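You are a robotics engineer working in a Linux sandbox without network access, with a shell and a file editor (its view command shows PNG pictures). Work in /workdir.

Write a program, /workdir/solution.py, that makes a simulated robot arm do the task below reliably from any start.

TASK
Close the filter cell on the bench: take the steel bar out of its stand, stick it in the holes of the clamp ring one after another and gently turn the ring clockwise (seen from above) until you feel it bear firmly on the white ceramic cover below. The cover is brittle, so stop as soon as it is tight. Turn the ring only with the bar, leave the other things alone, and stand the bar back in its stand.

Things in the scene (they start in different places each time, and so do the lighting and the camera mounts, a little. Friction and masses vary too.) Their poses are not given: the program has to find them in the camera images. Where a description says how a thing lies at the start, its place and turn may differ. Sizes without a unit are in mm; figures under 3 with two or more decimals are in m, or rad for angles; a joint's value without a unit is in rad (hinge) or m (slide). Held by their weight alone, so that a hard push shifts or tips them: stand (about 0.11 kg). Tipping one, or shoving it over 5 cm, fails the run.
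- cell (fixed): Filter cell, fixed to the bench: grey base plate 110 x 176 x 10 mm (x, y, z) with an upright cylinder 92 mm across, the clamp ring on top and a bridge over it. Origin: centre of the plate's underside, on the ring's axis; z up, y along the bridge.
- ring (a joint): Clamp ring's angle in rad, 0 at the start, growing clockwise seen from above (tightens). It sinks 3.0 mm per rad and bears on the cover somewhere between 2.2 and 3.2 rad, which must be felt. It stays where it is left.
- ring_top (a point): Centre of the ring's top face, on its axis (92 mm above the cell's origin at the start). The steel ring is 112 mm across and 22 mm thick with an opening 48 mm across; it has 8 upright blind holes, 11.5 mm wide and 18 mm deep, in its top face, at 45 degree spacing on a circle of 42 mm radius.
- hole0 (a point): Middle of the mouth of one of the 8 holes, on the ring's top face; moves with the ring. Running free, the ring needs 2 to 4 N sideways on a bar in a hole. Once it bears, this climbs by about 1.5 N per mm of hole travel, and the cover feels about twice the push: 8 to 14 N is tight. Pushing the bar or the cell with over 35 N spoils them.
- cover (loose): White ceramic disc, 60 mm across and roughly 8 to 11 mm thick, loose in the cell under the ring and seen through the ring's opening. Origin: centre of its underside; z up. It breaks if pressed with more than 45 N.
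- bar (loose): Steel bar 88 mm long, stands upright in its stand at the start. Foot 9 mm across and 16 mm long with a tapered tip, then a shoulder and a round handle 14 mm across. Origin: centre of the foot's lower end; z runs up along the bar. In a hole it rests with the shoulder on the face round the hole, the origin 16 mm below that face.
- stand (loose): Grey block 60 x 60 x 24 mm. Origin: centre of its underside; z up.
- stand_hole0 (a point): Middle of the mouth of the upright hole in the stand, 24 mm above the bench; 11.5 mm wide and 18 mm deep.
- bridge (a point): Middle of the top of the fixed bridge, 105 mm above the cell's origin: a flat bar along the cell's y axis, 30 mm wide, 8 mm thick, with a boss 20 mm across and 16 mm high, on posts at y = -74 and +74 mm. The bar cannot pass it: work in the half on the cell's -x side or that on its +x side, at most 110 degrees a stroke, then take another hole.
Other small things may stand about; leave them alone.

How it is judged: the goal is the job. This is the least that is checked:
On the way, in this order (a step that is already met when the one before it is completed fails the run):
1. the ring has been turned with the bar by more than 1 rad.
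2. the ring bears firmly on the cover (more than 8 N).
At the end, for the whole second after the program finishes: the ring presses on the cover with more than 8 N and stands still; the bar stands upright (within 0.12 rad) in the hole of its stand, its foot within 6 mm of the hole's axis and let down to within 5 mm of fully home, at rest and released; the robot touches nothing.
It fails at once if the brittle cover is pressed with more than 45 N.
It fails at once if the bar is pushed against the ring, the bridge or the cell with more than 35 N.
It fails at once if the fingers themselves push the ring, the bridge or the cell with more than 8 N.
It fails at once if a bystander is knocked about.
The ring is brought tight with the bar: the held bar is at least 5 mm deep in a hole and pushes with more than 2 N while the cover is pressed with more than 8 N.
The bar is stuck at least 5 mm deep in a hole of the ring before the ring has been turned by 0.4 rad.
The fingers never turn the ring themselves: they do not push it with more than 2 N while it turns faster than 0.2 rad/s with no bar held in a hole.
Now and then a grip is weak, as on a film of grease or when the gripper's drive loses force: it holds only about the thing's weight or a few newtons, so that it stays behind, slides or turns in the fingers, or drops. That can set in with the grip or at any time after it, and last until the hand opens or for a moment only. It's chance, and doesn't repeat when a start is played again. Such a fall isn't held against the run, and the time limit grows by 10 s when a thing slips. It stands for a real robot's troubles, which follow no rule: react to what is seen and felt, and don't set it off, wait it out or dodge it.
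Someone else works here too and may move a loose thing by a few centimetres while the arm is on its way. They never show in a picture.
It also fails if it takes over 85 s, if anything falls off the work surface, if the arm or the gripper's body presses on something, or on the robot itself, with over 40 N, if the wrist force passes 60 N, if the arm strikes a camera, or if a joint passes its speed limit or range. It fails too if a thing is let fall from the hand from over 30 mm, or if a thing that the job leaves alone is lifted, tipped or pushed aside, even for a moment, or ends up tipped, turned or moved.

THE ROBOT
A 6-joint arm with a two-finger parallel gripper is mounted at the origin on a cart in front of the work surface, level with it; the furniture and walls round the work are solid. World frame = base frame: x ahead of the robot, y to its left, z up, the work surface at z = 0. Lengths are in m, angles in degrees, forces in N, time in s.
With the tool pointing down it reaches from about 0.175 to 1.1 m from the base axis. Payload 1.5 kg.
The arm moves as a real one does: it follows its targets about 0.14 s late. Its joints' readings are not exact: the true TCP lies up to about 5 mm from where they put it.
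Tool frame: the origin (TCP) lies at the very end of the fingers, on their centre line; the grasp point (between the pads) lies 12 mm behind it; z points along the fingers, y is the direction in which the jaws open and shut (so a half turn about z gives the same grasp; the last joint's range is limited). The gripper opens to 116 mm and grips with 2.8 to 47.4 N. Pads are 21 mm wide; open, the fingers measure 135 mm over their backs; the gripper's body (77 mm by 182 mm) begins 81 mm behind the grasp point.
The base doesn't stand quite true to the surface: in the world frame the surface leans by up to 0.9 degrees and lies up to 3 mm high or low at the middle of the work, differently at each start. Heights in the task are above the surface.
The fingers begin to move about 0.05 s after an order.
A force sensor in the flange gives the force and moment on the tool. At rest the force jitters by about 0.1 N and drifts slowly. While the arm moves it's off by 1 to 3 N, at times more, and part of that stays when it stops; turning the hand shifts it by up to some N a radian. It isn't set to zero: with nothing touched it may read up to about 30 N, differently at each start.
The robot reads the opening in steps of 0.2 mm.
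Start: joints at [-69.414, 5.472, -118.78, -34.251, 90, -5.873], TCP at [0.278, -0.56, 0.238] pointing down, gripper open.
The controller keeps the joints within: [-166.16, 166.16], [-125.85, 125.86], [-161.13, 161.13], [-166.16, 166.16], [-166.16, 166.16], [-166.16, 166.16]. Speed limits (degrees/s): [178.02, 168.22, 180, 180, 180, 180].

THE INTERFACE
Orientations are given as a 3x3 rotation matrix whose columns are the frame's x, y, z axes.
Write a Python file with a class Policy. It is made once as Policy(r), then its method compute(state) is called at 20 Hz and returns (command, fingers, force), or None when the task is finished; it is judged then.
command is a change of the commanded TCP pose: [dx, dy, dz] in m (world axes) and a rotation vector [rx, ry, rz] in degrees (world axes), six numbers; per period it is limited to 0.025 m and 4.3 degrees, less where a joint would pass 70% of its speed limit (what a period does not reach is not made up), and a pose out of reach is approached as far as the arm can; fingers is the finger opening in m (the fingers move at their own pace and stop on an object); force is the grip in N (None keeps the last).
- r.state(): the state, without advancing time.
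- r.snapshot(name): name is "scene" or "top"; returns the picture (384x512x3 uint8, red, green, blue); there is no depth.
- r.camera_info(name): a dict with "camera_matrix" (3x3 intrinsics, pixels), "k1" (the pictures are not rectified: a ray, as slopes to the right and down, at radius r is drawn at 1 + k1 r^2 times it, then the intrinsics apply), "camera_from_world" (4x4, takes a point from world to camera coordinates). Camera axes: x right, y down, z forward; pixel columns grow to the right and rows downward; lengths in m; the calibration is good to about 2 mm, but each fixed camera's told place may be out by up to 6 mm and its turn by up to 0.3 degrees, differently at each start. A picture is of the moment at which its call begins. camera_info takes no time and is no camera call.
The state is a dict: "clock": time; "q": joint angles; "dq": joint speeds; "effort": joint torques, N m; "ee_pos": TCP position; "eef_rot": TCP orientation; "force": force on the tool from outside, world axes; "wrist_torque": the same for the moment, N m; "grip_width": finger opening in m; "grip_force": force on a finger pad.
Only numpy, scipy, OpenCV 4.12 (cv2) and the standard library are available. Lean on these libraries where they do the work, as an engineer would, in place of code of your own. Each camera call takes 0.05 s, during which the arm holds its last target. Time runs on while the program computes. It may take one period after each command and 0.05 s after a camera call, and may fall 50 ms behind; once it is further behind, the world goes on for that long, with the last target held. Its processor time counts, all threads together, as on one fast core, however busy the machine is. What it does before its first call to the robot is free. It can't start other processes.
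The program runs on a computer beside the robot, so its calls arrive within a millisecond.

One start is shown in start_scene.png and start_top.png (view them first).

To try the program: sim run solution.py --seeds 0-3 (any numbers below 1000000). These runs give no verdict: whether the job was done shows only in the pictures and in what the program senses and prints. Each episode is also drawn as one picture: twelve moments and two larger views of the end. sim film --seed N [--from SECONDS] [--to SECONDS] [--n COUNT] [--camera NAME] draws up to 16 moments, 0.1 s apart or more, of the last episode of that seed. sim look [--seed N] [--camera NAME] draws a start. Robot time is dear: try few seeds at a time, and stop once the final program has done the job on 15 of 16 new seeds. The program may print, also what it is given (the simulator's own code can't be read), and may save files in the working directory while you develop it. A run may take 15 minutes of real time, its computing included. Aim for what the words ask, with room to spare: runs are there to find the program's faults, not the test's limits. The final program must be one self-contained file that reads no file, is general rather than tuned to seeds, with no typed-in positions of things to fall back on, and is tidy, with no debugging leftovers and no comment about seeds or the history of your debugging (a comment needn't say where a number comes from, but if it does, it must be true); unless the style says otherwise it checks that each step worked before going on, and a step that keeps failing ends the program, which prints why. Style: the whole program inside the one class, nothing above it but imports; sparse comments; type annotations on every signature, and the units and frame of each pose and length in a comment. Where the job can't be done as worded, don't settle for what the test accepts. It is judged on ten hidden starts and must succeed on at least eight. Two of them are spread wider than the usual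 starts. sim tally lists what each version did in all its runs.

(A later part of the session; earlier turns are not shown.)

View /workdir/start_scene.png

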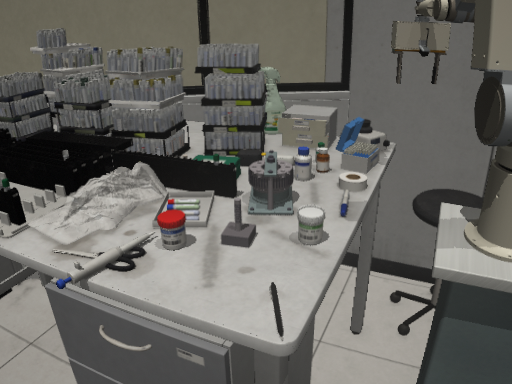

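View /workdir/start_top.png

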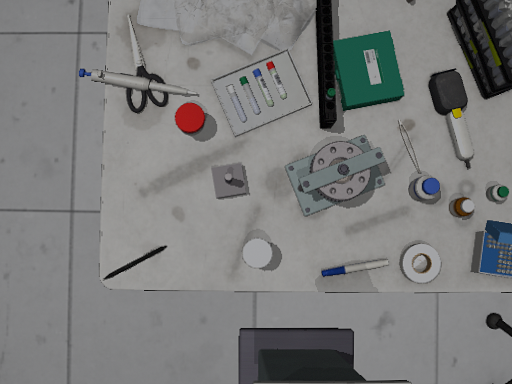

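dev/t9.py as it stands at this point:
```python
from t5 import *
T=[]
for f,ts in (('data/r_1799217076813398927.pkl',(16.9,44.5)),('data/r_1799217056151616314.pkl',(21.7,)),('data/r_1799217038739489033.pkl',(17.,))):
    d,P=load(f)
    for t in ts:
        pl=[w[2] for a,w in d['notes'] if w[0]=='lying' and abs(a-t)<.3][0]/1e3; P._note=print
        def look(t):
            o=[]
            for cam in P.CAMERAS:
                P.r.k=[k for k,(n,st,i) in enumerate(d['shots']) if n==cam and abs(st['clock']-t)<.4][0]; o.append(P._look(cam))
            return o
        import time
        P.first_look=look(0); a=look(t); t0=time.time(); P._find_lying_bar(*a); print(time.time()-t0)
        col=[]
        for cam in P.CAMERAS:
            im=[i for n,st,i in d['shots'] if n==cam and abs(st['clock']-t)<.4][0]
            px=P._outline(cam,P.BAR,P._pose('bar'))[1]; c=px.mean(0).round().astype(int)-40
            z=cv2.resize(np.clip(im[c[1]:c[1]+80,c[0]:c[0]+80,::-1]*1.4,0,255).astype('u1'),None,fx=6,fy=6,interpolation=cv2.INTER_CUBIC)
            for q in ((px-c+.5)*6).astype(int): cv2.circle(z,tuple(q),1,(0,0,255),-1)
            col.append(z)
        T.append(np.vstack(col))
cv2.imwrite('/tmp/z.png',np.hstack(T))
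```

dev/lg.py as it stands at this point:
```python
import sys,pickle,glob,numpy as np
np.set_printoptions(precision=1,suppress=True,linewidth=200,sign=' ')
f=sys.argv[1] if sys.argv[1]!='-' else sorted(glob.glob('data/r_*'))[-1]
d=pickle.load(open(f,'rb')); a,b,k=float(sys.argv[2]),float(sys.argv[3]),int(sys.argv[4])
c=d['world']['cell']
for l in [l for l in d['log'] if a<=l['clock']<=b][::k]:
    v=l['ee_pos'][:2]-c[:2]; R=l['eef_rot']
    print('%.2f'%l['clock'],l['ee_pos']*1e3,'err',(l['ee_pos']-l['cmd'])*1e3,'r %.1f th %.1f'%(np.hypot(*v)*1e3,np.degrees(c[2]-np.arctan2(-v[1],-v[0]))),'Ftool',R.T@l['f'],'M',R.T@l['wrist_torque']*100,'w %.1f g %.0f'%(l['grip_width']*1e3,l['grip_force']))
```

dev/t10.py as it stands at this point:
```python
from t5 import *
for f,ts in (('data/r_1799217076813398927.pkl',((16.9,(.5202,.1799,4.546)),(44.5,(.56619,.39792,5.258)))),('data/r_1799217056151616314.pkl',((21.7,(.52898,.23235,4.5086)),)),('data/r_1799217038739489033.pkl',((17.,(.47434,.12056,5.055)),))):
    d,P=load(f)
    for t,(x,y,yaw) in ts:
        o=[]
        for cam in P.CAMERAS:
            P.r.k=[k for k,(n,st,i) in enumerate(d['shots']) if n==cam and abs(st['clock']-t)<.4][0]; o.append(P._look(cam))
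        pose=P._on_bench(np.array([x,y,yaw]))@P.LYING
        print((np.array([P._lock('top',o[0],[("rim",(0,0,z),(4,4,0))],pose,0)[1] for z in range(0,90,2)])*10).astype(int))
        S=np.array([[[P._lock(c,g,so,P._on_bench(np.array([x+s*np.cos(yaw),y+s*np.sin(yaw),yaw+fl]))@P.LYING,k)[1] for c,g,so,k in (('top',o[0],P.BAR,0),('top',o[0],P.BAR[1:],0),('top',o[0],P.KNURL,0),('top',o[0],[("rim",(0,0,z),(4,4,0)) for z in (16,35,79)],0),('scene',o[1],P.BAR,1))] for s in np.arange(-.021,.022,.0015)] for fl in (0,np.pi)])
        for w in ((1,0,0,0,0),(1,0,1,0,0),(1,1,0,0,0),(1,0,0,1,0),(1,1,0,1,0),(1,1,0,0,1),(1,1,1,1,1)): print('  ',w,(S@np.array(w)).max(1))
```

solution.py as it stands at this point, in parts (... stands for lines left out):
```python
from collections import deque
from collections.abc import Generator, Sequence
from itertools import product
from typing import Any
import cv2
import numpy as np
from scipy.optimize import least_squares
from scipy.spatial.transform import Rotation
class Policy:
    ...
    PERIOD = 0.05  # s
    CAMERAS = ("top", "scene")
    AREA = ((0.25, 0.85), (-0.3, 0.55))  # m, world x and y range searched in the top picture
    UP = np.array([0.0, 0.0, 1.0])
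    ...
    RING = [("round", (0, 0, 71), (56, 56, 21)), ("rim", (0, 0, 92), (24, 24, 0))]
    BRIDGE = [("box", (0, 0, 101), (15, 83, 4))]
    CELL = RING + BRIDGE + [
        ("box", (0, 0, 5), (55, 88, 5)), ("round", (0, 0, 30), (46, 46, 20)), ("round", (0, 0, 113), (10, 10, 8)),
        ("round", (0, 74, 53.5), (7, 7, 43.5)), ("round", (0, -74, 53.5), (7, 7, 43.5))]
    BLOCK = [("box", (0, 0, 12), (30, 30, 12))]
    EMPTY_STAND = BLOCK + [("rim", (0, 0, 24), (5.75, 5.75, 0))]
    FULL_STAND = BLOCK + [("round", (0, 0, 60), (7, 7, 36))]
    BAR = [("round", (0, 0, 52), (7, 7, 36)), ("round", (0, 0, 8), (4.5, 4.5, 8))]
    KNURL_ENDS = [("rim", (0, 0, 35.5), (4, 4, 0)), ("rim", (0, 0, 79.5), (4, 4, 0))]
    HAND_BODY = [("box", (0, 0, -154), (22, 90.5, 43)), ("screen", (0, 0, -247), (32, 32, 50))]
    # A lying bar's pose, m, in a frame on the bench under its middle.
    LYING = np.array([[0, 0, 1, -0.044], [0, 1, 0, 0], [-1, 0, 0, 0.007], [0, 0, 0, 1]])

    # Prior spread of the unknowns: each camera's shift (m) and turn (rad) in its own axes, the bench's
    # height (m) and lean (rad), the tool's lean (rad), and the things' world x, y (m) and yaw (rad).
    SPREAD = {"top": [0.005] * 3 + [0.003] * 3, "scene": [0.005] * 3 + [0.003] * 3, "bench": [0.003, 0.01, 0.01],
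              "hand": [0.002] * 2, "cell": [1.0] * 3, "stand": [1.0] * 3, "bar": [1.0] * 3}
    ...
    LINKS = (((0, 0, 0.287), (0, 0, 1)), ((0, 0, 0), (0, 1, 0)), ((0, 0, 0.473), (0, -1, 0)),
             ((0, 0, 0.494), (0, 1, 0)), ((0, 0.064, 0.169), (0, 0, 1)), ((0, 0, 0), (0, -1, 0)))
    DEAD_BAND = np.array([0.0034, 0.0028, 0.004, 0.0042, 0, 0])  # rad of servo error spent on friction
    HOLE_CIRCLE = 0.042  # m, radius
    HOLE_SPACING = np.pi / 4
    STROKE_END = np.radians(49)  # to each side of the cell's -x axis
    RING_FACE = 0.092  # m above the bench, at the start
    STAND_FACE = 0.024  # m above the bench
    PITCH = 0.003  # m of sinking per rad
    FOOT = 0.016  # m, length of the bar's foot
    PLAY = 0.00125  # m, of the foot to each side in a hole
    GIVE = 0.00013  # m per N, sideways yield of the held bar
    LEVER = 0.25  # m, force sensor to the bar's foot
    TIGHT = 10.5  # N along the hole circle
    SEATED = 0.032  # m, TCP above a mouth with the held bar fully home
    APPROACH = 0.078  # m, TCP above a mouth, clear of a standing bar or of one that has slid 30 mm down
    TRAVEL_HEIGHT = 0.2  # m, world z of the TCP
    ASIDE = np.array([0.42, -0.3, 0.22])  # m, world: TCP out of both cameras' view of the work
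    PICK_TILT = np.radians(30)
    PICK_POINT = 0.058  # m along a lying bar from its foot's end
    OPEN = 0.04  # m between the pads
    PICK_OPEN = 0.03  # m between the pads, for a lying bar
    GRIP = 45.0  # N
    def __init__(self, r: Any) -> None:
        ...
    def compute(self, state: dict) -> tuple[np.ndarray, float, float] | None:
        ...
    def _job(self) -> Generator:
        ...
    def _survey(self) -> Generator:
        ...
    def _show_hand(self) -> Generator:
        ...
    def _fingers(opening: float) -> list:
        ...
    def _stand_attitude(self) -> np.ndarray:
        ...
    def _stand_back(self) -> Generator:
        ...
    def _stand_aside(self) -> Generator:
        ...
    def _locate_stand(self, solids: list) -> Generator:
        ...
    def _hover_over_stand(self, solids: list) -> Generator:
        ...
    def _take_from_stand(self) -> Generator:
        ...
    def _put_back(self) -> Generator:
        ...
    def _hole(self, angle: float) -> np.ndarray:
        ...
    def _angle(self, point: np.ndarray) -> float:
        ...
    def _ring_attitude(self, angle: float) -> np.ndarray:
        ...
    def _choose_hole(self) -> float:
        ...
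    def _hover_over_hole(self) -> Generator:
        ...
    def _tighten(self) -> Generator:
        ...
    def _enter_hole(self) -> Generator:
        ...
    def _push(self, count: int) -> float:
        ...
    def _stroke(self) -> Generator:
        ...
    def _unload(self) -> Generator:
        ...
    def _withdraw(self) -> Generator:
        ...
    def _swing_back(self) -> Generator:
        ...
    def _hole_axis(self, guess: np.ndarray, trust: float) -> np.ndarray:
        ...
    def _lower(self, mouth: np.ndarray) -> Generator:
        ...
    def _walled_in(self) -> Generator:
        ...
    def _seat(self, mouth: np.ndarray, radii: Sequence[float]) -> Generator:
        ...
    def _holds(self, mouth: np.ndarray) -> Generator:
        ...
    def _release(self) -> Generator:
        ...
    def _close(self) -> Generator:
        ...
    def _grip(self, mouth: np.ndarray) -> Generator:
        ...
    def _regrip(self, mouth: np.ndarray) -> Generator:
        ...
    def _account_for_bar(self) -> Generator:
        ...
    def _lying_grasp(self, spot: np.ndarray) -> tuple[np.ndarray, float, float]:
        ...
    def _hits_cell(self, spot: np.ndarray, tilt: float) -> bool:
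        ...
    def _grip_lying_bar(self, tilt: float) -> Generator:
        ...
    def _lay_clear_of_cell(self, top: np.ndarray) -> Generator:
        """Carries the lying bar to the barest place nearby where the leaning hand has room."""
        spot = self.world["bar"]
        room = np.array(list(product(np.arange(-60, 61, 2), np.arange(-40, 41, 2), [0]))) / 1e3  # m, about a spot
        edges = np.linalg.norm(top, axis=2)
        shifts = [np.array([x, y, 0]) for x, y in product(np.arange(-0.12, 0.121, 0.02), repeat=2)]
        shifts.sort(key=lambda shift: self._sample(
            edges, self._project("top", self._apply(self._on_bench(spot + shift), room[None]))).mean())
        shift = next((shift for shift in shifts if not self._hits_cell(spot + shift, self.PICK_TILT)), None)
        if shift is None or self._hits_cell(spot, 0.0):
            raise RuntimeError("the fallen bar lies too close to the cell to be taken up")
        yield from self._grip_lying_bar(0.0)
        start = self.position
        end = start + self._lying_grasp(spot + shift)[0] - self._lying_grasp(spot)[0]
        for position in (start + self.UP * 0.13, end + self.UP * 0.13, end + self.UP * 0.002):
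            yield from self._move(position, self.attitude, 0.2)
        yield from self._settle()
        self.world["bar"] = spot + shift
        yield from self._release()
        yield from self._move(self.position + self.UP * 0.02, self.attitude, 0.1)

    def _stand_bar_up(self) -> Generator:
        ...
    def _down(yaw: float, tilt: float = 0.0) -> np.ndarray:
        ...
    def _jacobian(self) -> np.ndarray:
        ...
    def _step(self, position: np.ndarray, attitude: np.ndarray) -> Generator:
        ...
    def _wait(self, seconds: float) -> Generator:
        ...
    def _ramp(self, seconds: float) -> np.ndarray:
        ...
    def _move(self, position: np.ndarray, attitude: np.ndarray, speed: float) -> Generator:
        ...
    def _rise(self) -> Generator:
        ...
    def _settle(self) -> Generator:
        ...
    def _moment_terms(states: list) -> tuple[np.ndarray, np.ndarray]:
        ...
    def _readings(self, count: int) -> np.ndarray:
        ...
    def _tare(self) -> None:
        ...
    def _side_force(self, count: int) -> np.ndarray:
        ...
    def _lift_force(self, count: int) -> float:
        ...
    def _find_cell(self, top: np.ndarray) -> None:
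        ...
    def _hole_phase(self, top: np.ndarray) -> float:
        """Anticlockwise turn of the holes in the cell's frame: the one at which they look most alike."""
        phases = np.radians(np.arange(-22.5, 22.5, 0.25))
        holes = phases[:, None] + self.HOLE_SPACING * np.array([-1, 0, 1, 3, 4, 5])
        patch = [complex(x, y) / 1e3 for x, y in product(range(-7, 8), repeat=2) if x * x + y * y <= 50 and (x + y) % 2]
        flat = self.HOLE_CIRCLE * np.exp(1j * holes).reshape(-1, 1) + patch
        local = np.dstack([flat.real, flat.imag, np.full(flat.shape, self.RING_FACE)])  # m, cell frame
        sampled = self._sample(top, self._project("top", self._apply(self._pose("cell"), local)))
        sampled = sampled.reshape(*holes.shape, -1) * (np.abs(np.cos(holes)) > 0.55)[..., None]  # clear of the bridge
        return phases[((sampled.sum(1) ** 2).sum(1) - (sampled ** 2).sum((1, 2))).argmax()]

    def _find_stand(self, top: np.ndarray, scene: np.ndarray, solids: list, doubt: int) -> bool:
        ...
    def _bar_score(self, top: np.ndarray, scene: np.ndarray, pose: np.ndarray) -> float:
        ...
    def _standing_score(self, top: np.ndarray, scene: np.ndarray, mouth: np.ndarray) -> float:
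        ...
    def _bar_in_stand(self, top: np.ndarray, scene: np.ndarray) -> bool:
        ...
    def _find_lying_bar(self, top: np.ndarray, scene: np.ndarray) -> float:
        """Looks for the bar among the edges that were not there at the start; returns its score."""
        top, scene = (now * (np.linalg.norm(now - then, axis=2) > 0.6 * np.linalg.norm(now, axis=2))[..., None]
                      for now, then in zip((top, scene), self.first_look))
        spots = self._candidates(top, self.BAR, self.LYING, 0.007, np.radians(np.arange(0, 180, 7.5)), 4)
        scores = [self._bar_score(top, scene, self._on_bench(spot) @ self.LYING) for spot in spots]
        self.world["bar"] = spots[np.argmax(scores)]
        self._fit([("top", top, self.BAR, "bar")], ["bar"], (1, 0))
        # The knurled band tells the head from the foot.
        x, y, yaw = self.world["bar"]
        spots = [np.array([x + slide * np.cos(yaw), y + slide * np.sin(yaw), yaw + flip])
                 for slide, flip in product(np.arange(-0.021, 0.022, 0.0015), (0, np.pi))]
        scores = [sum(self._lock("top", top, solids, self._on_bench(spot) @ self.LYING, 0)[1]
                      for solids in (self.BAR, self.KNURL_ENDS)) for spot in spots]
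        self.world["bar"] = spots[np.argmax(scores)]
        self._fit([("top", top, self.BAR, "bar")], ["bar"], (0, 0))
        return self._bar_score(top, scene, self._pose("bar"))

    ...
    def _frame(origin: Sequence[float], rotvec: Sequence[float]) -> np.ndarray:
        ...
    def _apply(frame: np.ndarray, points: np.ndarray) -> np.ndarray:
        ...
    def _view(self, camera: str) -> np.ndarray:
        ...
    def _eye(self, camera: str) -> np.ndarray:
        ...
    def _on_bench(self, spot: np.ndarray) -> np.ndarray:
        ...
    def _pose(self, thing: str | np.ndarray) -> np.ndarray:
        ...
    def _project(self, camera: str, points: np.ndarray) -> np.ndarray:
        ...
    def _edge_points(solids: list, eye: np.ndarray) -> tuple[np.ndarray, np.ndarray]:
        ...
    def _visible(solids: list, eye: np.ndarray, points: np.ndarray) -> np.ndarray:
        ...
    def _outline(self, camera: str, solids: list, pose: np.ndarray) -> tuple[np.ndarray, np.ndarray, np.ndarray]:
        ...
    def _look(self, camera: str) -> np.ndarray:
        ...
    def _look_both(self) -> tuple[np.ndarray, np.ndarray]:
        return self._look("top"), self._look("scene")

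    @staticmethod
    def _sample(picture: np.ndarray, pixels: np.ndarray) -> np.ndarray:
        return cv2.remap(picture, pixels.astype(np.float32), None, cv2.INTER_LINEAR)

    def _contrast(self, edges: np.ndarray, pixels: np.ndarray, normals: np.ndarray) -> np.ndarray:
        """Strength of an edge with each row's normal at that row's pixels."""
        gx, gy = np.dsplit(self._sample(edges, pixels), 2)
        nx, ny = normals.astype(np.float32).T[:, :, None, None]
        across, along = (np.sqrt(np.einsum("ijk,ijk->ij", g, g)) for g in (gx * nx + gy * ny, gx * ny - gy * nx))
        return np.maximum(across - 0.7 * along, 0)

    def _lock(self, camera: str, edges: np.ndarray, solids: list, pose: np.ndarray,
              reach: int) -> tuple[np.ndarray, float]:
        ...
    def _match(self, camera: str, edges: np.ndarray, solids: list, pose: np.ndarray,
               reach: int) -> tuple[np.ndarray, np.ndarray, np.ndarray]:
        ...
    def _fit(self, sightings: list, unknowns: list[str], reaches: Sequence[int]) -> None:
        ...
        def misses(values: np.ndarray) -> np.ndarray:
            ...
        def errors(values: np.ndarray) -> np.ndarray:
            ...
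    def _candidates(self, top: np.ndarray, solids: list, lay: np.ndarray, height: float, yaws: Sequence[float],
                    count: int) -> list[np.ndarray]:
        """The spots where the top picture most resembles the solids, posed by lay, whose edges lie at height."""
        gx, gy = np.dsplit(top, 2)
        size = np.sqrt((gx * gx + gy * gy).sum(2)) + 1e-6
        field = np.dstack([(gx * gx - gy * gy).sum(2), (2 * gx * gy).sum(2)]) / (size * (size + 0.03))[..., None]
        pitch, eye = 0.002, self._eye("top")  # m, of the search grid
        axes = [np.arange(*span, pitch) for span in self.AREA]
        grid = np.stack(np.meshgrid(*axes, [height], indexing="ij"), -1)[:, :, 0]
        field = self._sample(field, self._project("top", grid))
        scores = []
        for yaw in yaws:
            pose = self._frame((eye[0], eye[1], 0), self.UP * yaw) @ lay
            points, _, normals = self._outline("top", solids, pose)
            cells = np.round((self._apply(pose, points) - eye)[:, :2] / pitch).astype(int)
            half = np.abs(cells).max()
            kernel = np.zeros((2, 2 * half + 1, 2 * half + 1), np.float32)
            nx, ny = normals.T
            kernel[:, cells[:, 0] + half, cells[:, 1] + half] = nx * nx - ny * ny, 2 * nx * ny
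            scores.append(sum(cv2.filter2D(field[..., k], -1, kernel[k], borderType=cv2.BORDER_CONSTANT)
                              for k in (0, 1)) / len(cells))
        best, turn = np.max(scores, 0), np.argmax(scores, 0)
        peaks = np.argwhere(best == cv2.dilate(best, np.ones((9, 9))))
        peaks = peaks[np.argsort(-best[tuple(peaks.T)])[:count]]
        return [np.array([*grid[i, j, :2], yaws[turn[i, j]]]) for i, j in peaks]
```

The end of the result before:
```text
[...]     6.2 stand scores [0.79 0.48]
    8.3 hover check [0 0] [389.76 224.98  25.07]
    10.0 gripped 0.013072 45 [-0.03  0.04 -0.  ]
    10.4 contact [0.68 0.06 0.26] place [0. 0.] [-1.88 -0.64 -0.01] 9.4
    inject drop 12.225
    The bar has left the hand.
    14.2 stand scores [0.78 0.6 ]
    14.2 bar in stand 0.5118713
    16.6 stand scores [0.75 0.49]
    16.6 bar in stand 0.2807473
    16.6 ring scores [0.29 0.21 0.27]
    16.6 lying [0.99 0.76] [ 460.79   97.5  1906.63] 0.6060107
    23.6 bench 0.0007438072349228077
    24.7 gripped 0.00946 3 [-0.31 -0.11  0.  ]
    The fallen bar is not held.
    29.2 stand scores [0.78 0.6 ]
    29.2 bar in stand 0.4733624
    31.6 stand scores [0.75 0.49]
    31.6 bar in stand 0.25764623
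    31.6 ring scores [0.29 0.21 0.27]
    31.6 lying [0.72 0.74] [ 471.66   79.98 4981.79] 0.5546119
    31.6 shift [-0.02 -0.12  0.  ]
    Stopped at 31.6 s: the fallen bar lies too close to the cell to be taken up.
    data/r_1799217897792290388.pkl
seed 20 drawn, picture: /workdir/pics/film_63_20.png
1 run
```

```bash
cd /workdir && cat > dev/t9.py <<'E'
import sys,pickle,glob,time; sys.path.insert(0,'dev')
from src import *
d=pickle.load(open(sys.argv[1],'rb'))
p=Policy.__new__(Policy); p.world=d['world']; p.info=d['info']
out=[]
for n,st,im in d['shots']:
    if n=='top' and st['ee_pos'][1]<-0.25 and st['clock']>5:
        c=p._project('top',np.append(p.world['bar'][:2],0)).round().astype(int)
        out.append(cv2.resize(im[c[1]-50:c[1]+50,c[0]-60:c[0]+60],None,fx=5,fy=5,interpolation=cv2.INTER_CUBIC))
cv2.imwrite('pics/z.png',np.hstack(out)[...,::-1])
E
python3 dev/t9.py data/r_1799217897792290388.pkl; python3 dev/lg.py data/r_1799217897792290388.pkl 22.5 25.5 2
```

View /workdir/pics/z.png

```text
22.52 [ 456.5  110.5   20.7] err [ 0.4 -0.3  3.1] r 127.5 th 42.8 Ftool [ 0.2 -0.1 -0.3] M [ 12.8 -32.2   1.2] w 29.9 g 0
22.62 [ 456.6  110.5   19.5] err [ 0.4 -0.3  3.1] r 127.5 th 42.8 Ftool [ 0.  0. -0.] M [  9.7 -34.3  -0.2] w 29.9 g 0
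22.73 [ 456.4  110.4   18.2] err [ 0.3 -0.3  3. ] r 127.6 th 42.7 Ftool [-0.1 -0.1  0.2] M [ 11.7 -32.9   1. ] w 29.9 g 0
22.82 [ 456.3  110.4   17. ] err [ 0.2 -0.4  3. ] r 127.6 th 42.7 Ftool [-0.  -0.   0.1] M [ 10.4 -31.7  -0.1] w 29.9 g 0
22.93 [ 456.3  110.4   15.8] err [ 0.2 -0.4  3. ] r 127.6 th 42.7 Ftool [-0.  -0.   0.1] M [ 10.6 -31.9  -0.1] w 29.9 g 0
23.02 [ 456.3  110.4   14.6] err [ 0.2 -0.4  3. ] r 127.6 th 42.7 Ftool [-0.1  0.   0.2] M [  9.8 -33.1  -1.3] w 29.9 g 0
23.12 [ 456.3  110.4   13.4] err [ 0.2 -0.4  3.1] r 127.6 th 42.7 Ftool [-0.2 -0.1  0.3] M [ 11.1 -32.1  -0.5] w 29.9 g 0
23.23 [ 456.3  110.4   12.2] err [ 0.2 -0.4  3. ] r 127.6 th 42.7 Ftool [-0.1  0.   0.1] M [  9.4 -32.8  -0.1] w 29.9 g 0
23.32 [ 456.3  110.4   11. ] err [ 0.2 -0.4  3. ] r 127.6 th 42.7 Ftool [-0.2  0.   0.4] M [  9.6 -34.1  -0.1] w 29.9 g 0
23.43 [ 456.3  110.4    9.8] err [ 0.2 -0.4  3.1] r 127.6 th 42.7 Ftool [-0.  -0.   0.1] M [ 10.5 -35.4   0.5] w 29.9 g 0
23.52 [ 456.3  110.4    8.6] err [ 0.2 -0.4  3.1] r 127.6 th 42.7 Ftool [-0.  -0.1  0.1] M [ 12.3 -33.5  -1.4] w 29.9 g 0
23.62 [ 456.6  110.4    7.9] err [ 0.5 -0.4  0.5] r 127.4 th 42.8 Ftool [  6.2   4.9 -10.6] M [-112.9   34.2   -2.8] w 29.9 g 6
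23.73 [ 456.7  110.3    7.7] err [ 0.5 -0.4 -1.4] r 127.3 th 42.8 Ftool [  7.2   5.9 -12.4] M [-138.9   34.9   -5.1] w 29.9 g 7
23.82 [ 456.5  110.3    8.2] err [ 0.4 -0.4 -0.9] r 127.5 th 42.7 Ftool [ 0.7  0.4 -1.2] M [ -0.1 -25.9  -0.8] w 29.9 g 1
23.93 [ 456.   110.2    9. ] err [-0.1 -0.6 -0.2] r 127.7 th 42.5 Ftool [-0.3 -0.1  0.6] M [ 11.2 -33.4   0.3] w 29.9 g 0
24.02 [ 455.1  109.8    9.3] err [-1.  -0.9  0.2] r 128.2 th 42.2 Ftool [-0.3 -0.1  0.5] M [ 11.3 -34.9   1.6] w 29.9 g 0
24.12 [ 454.9  109.8    9.4] err [-1.2 -1.   0.2] r 128.3 th 42.1 Ftool [-0.4 -0.   0.7] M [ 10.5 -34.3   0.1] w 29.9 g 0
24.23 [ 455.   109.8    9.5] err [-1.2 -1.   0.3] r 128.3 th 42.1 Ftool [-0.4 -0.1  0.6] M [ 12.7 -32.    0.8] w 27.2 g 0
24.32 [ 455.   109.7    9.5] err [-1.2 -1.   0.3] r 128.3 th 42.1 Ftool [ 0.5  0.9 -0.9] M [-12.  -23.4  -2. ] w 15.8 g 1
24.43 [ 455.1  109.7    9.7] err [-1.  -1.   0.5] r 128.1 th 42.1 Ftool [ 2.1  1.8 -3.6] M [-34.5  38.3   7.2] w 7.7 g 46
24.52 [ 455.1  109.7    9.7] err [-1.  -1.   0.6] r 128.1 th 42.1 Ftool [ 1.7  1.7 -2.9] M [-32.3  34.1   7.8] w 7.6 g 46
24.62 [ 455.1  110.1    9.6] err [-1.  -0.7  0.4] r 128.4 th 42.2 Ftool [ 2.5  0.3 -4.3] M [  1.6 -27.4   0.4] w 8.6 g 6
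24.73 [ 455.   110.1    9.6] err [-1.1 -0.7  0.4] r 128.4 th 42.2 Ftool [ 1.5  0.2 -2.6] M [  4.6 -25.3   0.3] w 9.5 g 3
24.82 [ 455.   110.     9.5] err [-1.2 -0.7  0.3] r 128.4 th 42.2 Ftool [-0.5  0.   0.8] M [  9.3 -32.4   1.6] w 17.5 g 0
24.93 [ 455.   110.     9.5] err [-1.1 -0.7  0.4] r 128.4 th 42.2 Ftool [-0.4 -0.   0.7] M [ 10.7 -34.4  -0.5] w 30.1 g 0
25.02 [ 455.   110.1    9.5] err [-1.2 -0.7  0.3] r 128.4 th 42.2 Ftool [-0.3  0.   0.6] M [  9.5 -35.2   1.3] w 38.7 g 0
25.12 [ 455.   110.1    9.5] err [-1.2 -0.7 -1.7] r 128.5 th 42.2 Ftool [-0.3 -0.1  0.6] M [ 11.4 -34.5   0.2] w 39.9 g 0
25.23 [ 455.   110.1    9.6] err [-1.1 -0.7 -7.8] r 128.4 th 42.2 Ftool [-0.7 -0.1  1.2] M [ 12.1 -35.2   2.2] w 39.9 g 0
25.32 [ 456.4  110.6   12.8] err [  0.2  -0.2 -14.6] r 127.7 th 42.8 Ftool [-1.  -0.1  1.6] M [ 12.2 -33.3   0.2] w 40.1 g 0
25.43 [ 457.6  111.1   19.8] err [  1.5   0.3 -20.9] r 127.1 th 43.3 Ftool [-0.7 -0.1  1.2] M [ 11.7 -34.5  -0.2] w 40.1 g 0
```

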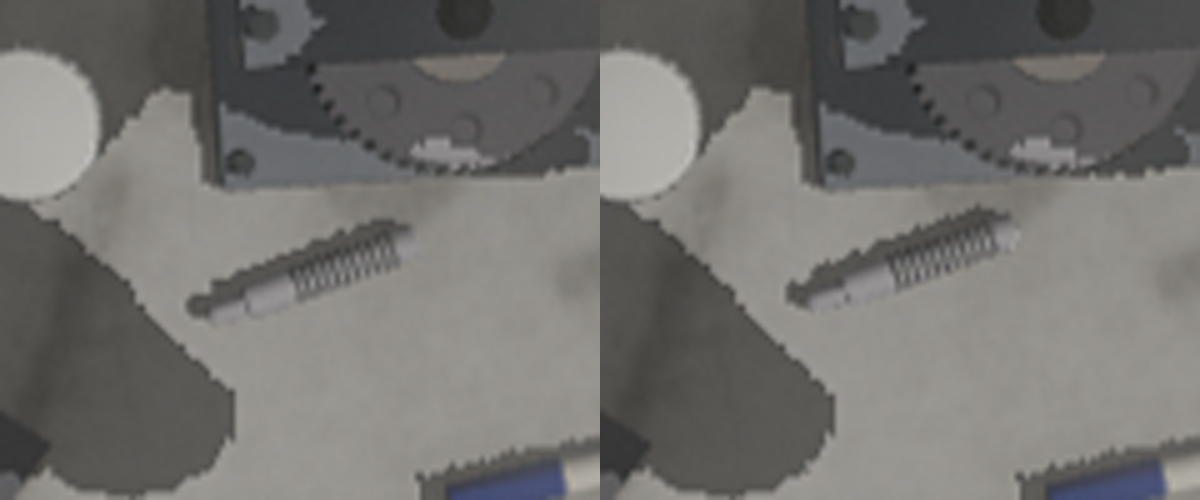

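```bash
cd /workdir && python3 - <<'E'
s=open('dev/src.py').read()
a=s.index("        # The knurled band tells the head from the foot.")
b=s.index("""        self._note("lying\"""")
s=s[:a]+'''        # The knurled band, the roughest stretch, fixes the place along the bar; the outline then tells its ends apart.
        rough = np.abs(cv2.Laplacian(self.r.snapshot("top").mean(2), -1))
        band = np.array([list(product([-0.006], (-0.002, 0, 0.002), np.linspace(*self.KNURL, 45)))])  # m, bar frame
        x, y, yaw = self.world["bar"]
        spots = [max((np.array([x + slide * np.cos(yaw), y + slide * np.sin(yaw), yaw + flip])
                      for slide in np.arange(-0.045, 0.045, 0.001)),
                     key=lambda spot: np.sqrt(self._under(rough, self._on_bench(spot) @ self.LYING, band)).mean())
                 for flip in (0, np.pi)]
        scores = [self._lock("top", top, self.BAR, self._on_bench(spot) @ self.LYING, 1)[1] for spot in spots]
        self.world["bar"] = spots[np.argmax(scores)]
        self._fit([("top", top, self.BAR, "bar")], ["bar"], (0, 0))
'''+s[b:]
s=s.replace('np.reshape(scores, (-1, 2)).max(0)','np.array(scores)')
s=s.replace("""    KNURL_ENDS = [("rim", (0, 0, 35.5), (4, 4, 0)), ("rim", (0, 0, 79.5), (4, 4, 0))]
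""","")
s=s.replace("""    PLAY = ""","""    KNURL = (0.0355, 0.0795)  # m along the bar from its foot's end
    PLAY = """)
s=s.replace("""    def _contrast(self""","""    def _under(self, picture: np.ndarray, pose: np.ndarray, points: np.ndarray) -> np.ndarray:
        \"\"\"What a top picture shows at these rows of points (m, in the frame of pose).\"\"\"
        return self._sample(picture, self._project("top", self._apply(pose, points)))

    def _contrast(self""")
s=s.replace("""self._sample(top, self._project("top", self._apply(self._pose("cell"), local)))""","""self._under(top, self._pose("cell"), local)""")
s=s.replace("""        shifts.sort(key=lambda shift: self._sample(
            edges, self._project("top", self._apply(self._on_bench(spot + shift), room[None]))).mean())
""","""        shifts.sort(key=lambda shift: self._under(edges, self._on_bench(spot + shift), room[None]).mean())
""")
s=s.replace("""self._sample(field, self._project("top", grid))""","""self._under(field, np.eye(4), grid)""")
open('dev/src.py','w').write(s)
E
cat > dev/t10.py <<'E'
import sys,pickle,glob,time; sys.path.insert(0,'dev')
from src import *
np.set_printoptions(precision=2,suppress=True)
out=[]
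class R:
    def snapshot(s,n): return s.im[n]
class P(Policy):
    def _note(s,*w): s.w=w
for f in sorted(glob.glob('data/r_*.pkl')):
    d=pickle.load(open(f,'rb'))
    if 'bar' not in d.get('world',{}) or not np.any(d['world']['bar']): continue
    sh=d['shots']; p=P.__new__(P); p.world=dict(d['world']); p.info=d['info']; p.r=R()
    p.r.im={n:next(im for m,_,im in sh if m==n) for n in p.CAMERAS}; p.first_look=p._look_both()
    last=None
    for i,(n,st,im) in enumerate(sh[:-1]):
        if n=='top' and st['ee_pos'][1]<-0.25 and st['clock']>5 and sh[i+1][0]=='scene':
            p.r.im={'top':im,'scene':sh[i+1][2]}; t=time.process_time()
            sc=p._find_lying_bar(*p._look_both())
            if last is not None and np.abs(last-p.world['bar']).max()<0.002: continue
            last=p.world['bar']
            print(f[-10:],round(st['clock']),p.w[1:],round(time.process_time()-t,2))
            c=p._project('top',np.append(p.world['bar'][:2],0)).round().astype(int)
            z=cv2.resize(im[c[1]-35:c[1]+35,c[0]-35:c[0]+35],None,fx=5,fy=5,interpolation=cv2.INTER_CUBIC)
            for q in p._outline('top',p.BAR,p._pose('bar'))[1]: cv2.circle(z,tuple(((q-c+35.5)*5).astype(int).tolist()),1,(255,0,0))
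            out.append(z)
while len(out)%4: out.append(0*out[0])
cv2.imwrite('pics/z.png',np.vstack([np.hstack(out[i:i+4]) for i in range(0,len(out),4)])[...,::-1])
E
python3 dev/t10.py
```

View /workdir/pics/z.png

```text
489033.pkl 17 (array([0.39, 0.53], dtype=float32), array([ 475.54,  119.77, 4962.47]), np.float32(0.63289857)) 0.55
616314.pkl 22 (array([0.38, 0.7 ], dtype=float32), array([ 529.16,  233.34, 4509.72]), np.float32(0.7851225)) 0.51
398927.pkl 17 (array([0.41, 0.71], dtype=float32), array([ 520.19,  179.8 , 4545.47]), np.float32(0.70409524)) 0.51
398927.pkl 44 (array([0.44, 0.75], dtype=float32), array([ 566.19,  397.92, 5258.22]), np.float32(0.80216724)) 0.51
150210.pkl 43 (array([0.22, 0.17], dtype=float32), array([ 421.05, -222.95, 2461.19]), np.float32(0.30714566)) 0.5
202310.pkl 17 (array([0.38, 0.53], dtype=float32), array([ 474.84,  122.04, 4948.23]), np.float32(0.590057)) 0.5
734319.pkl 17 (array([0.33, 0.47], dtype=float32), array([ 454.88,   75.06, 4970.97]), np.float32(0.56627727)) 0.48
290388.pkl 17 (array([0.35, 0.48], dtype=float32), array([ 468.46,   74.63, 5020.23]), np.float32(0.56102633)) 0.48
290388.pkl 32 (array([0.42, 0.46], dtype=float32), array([ 473.1 ,   74.83, 4983.04]), np.float32(0.5127316)) 0.48
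```

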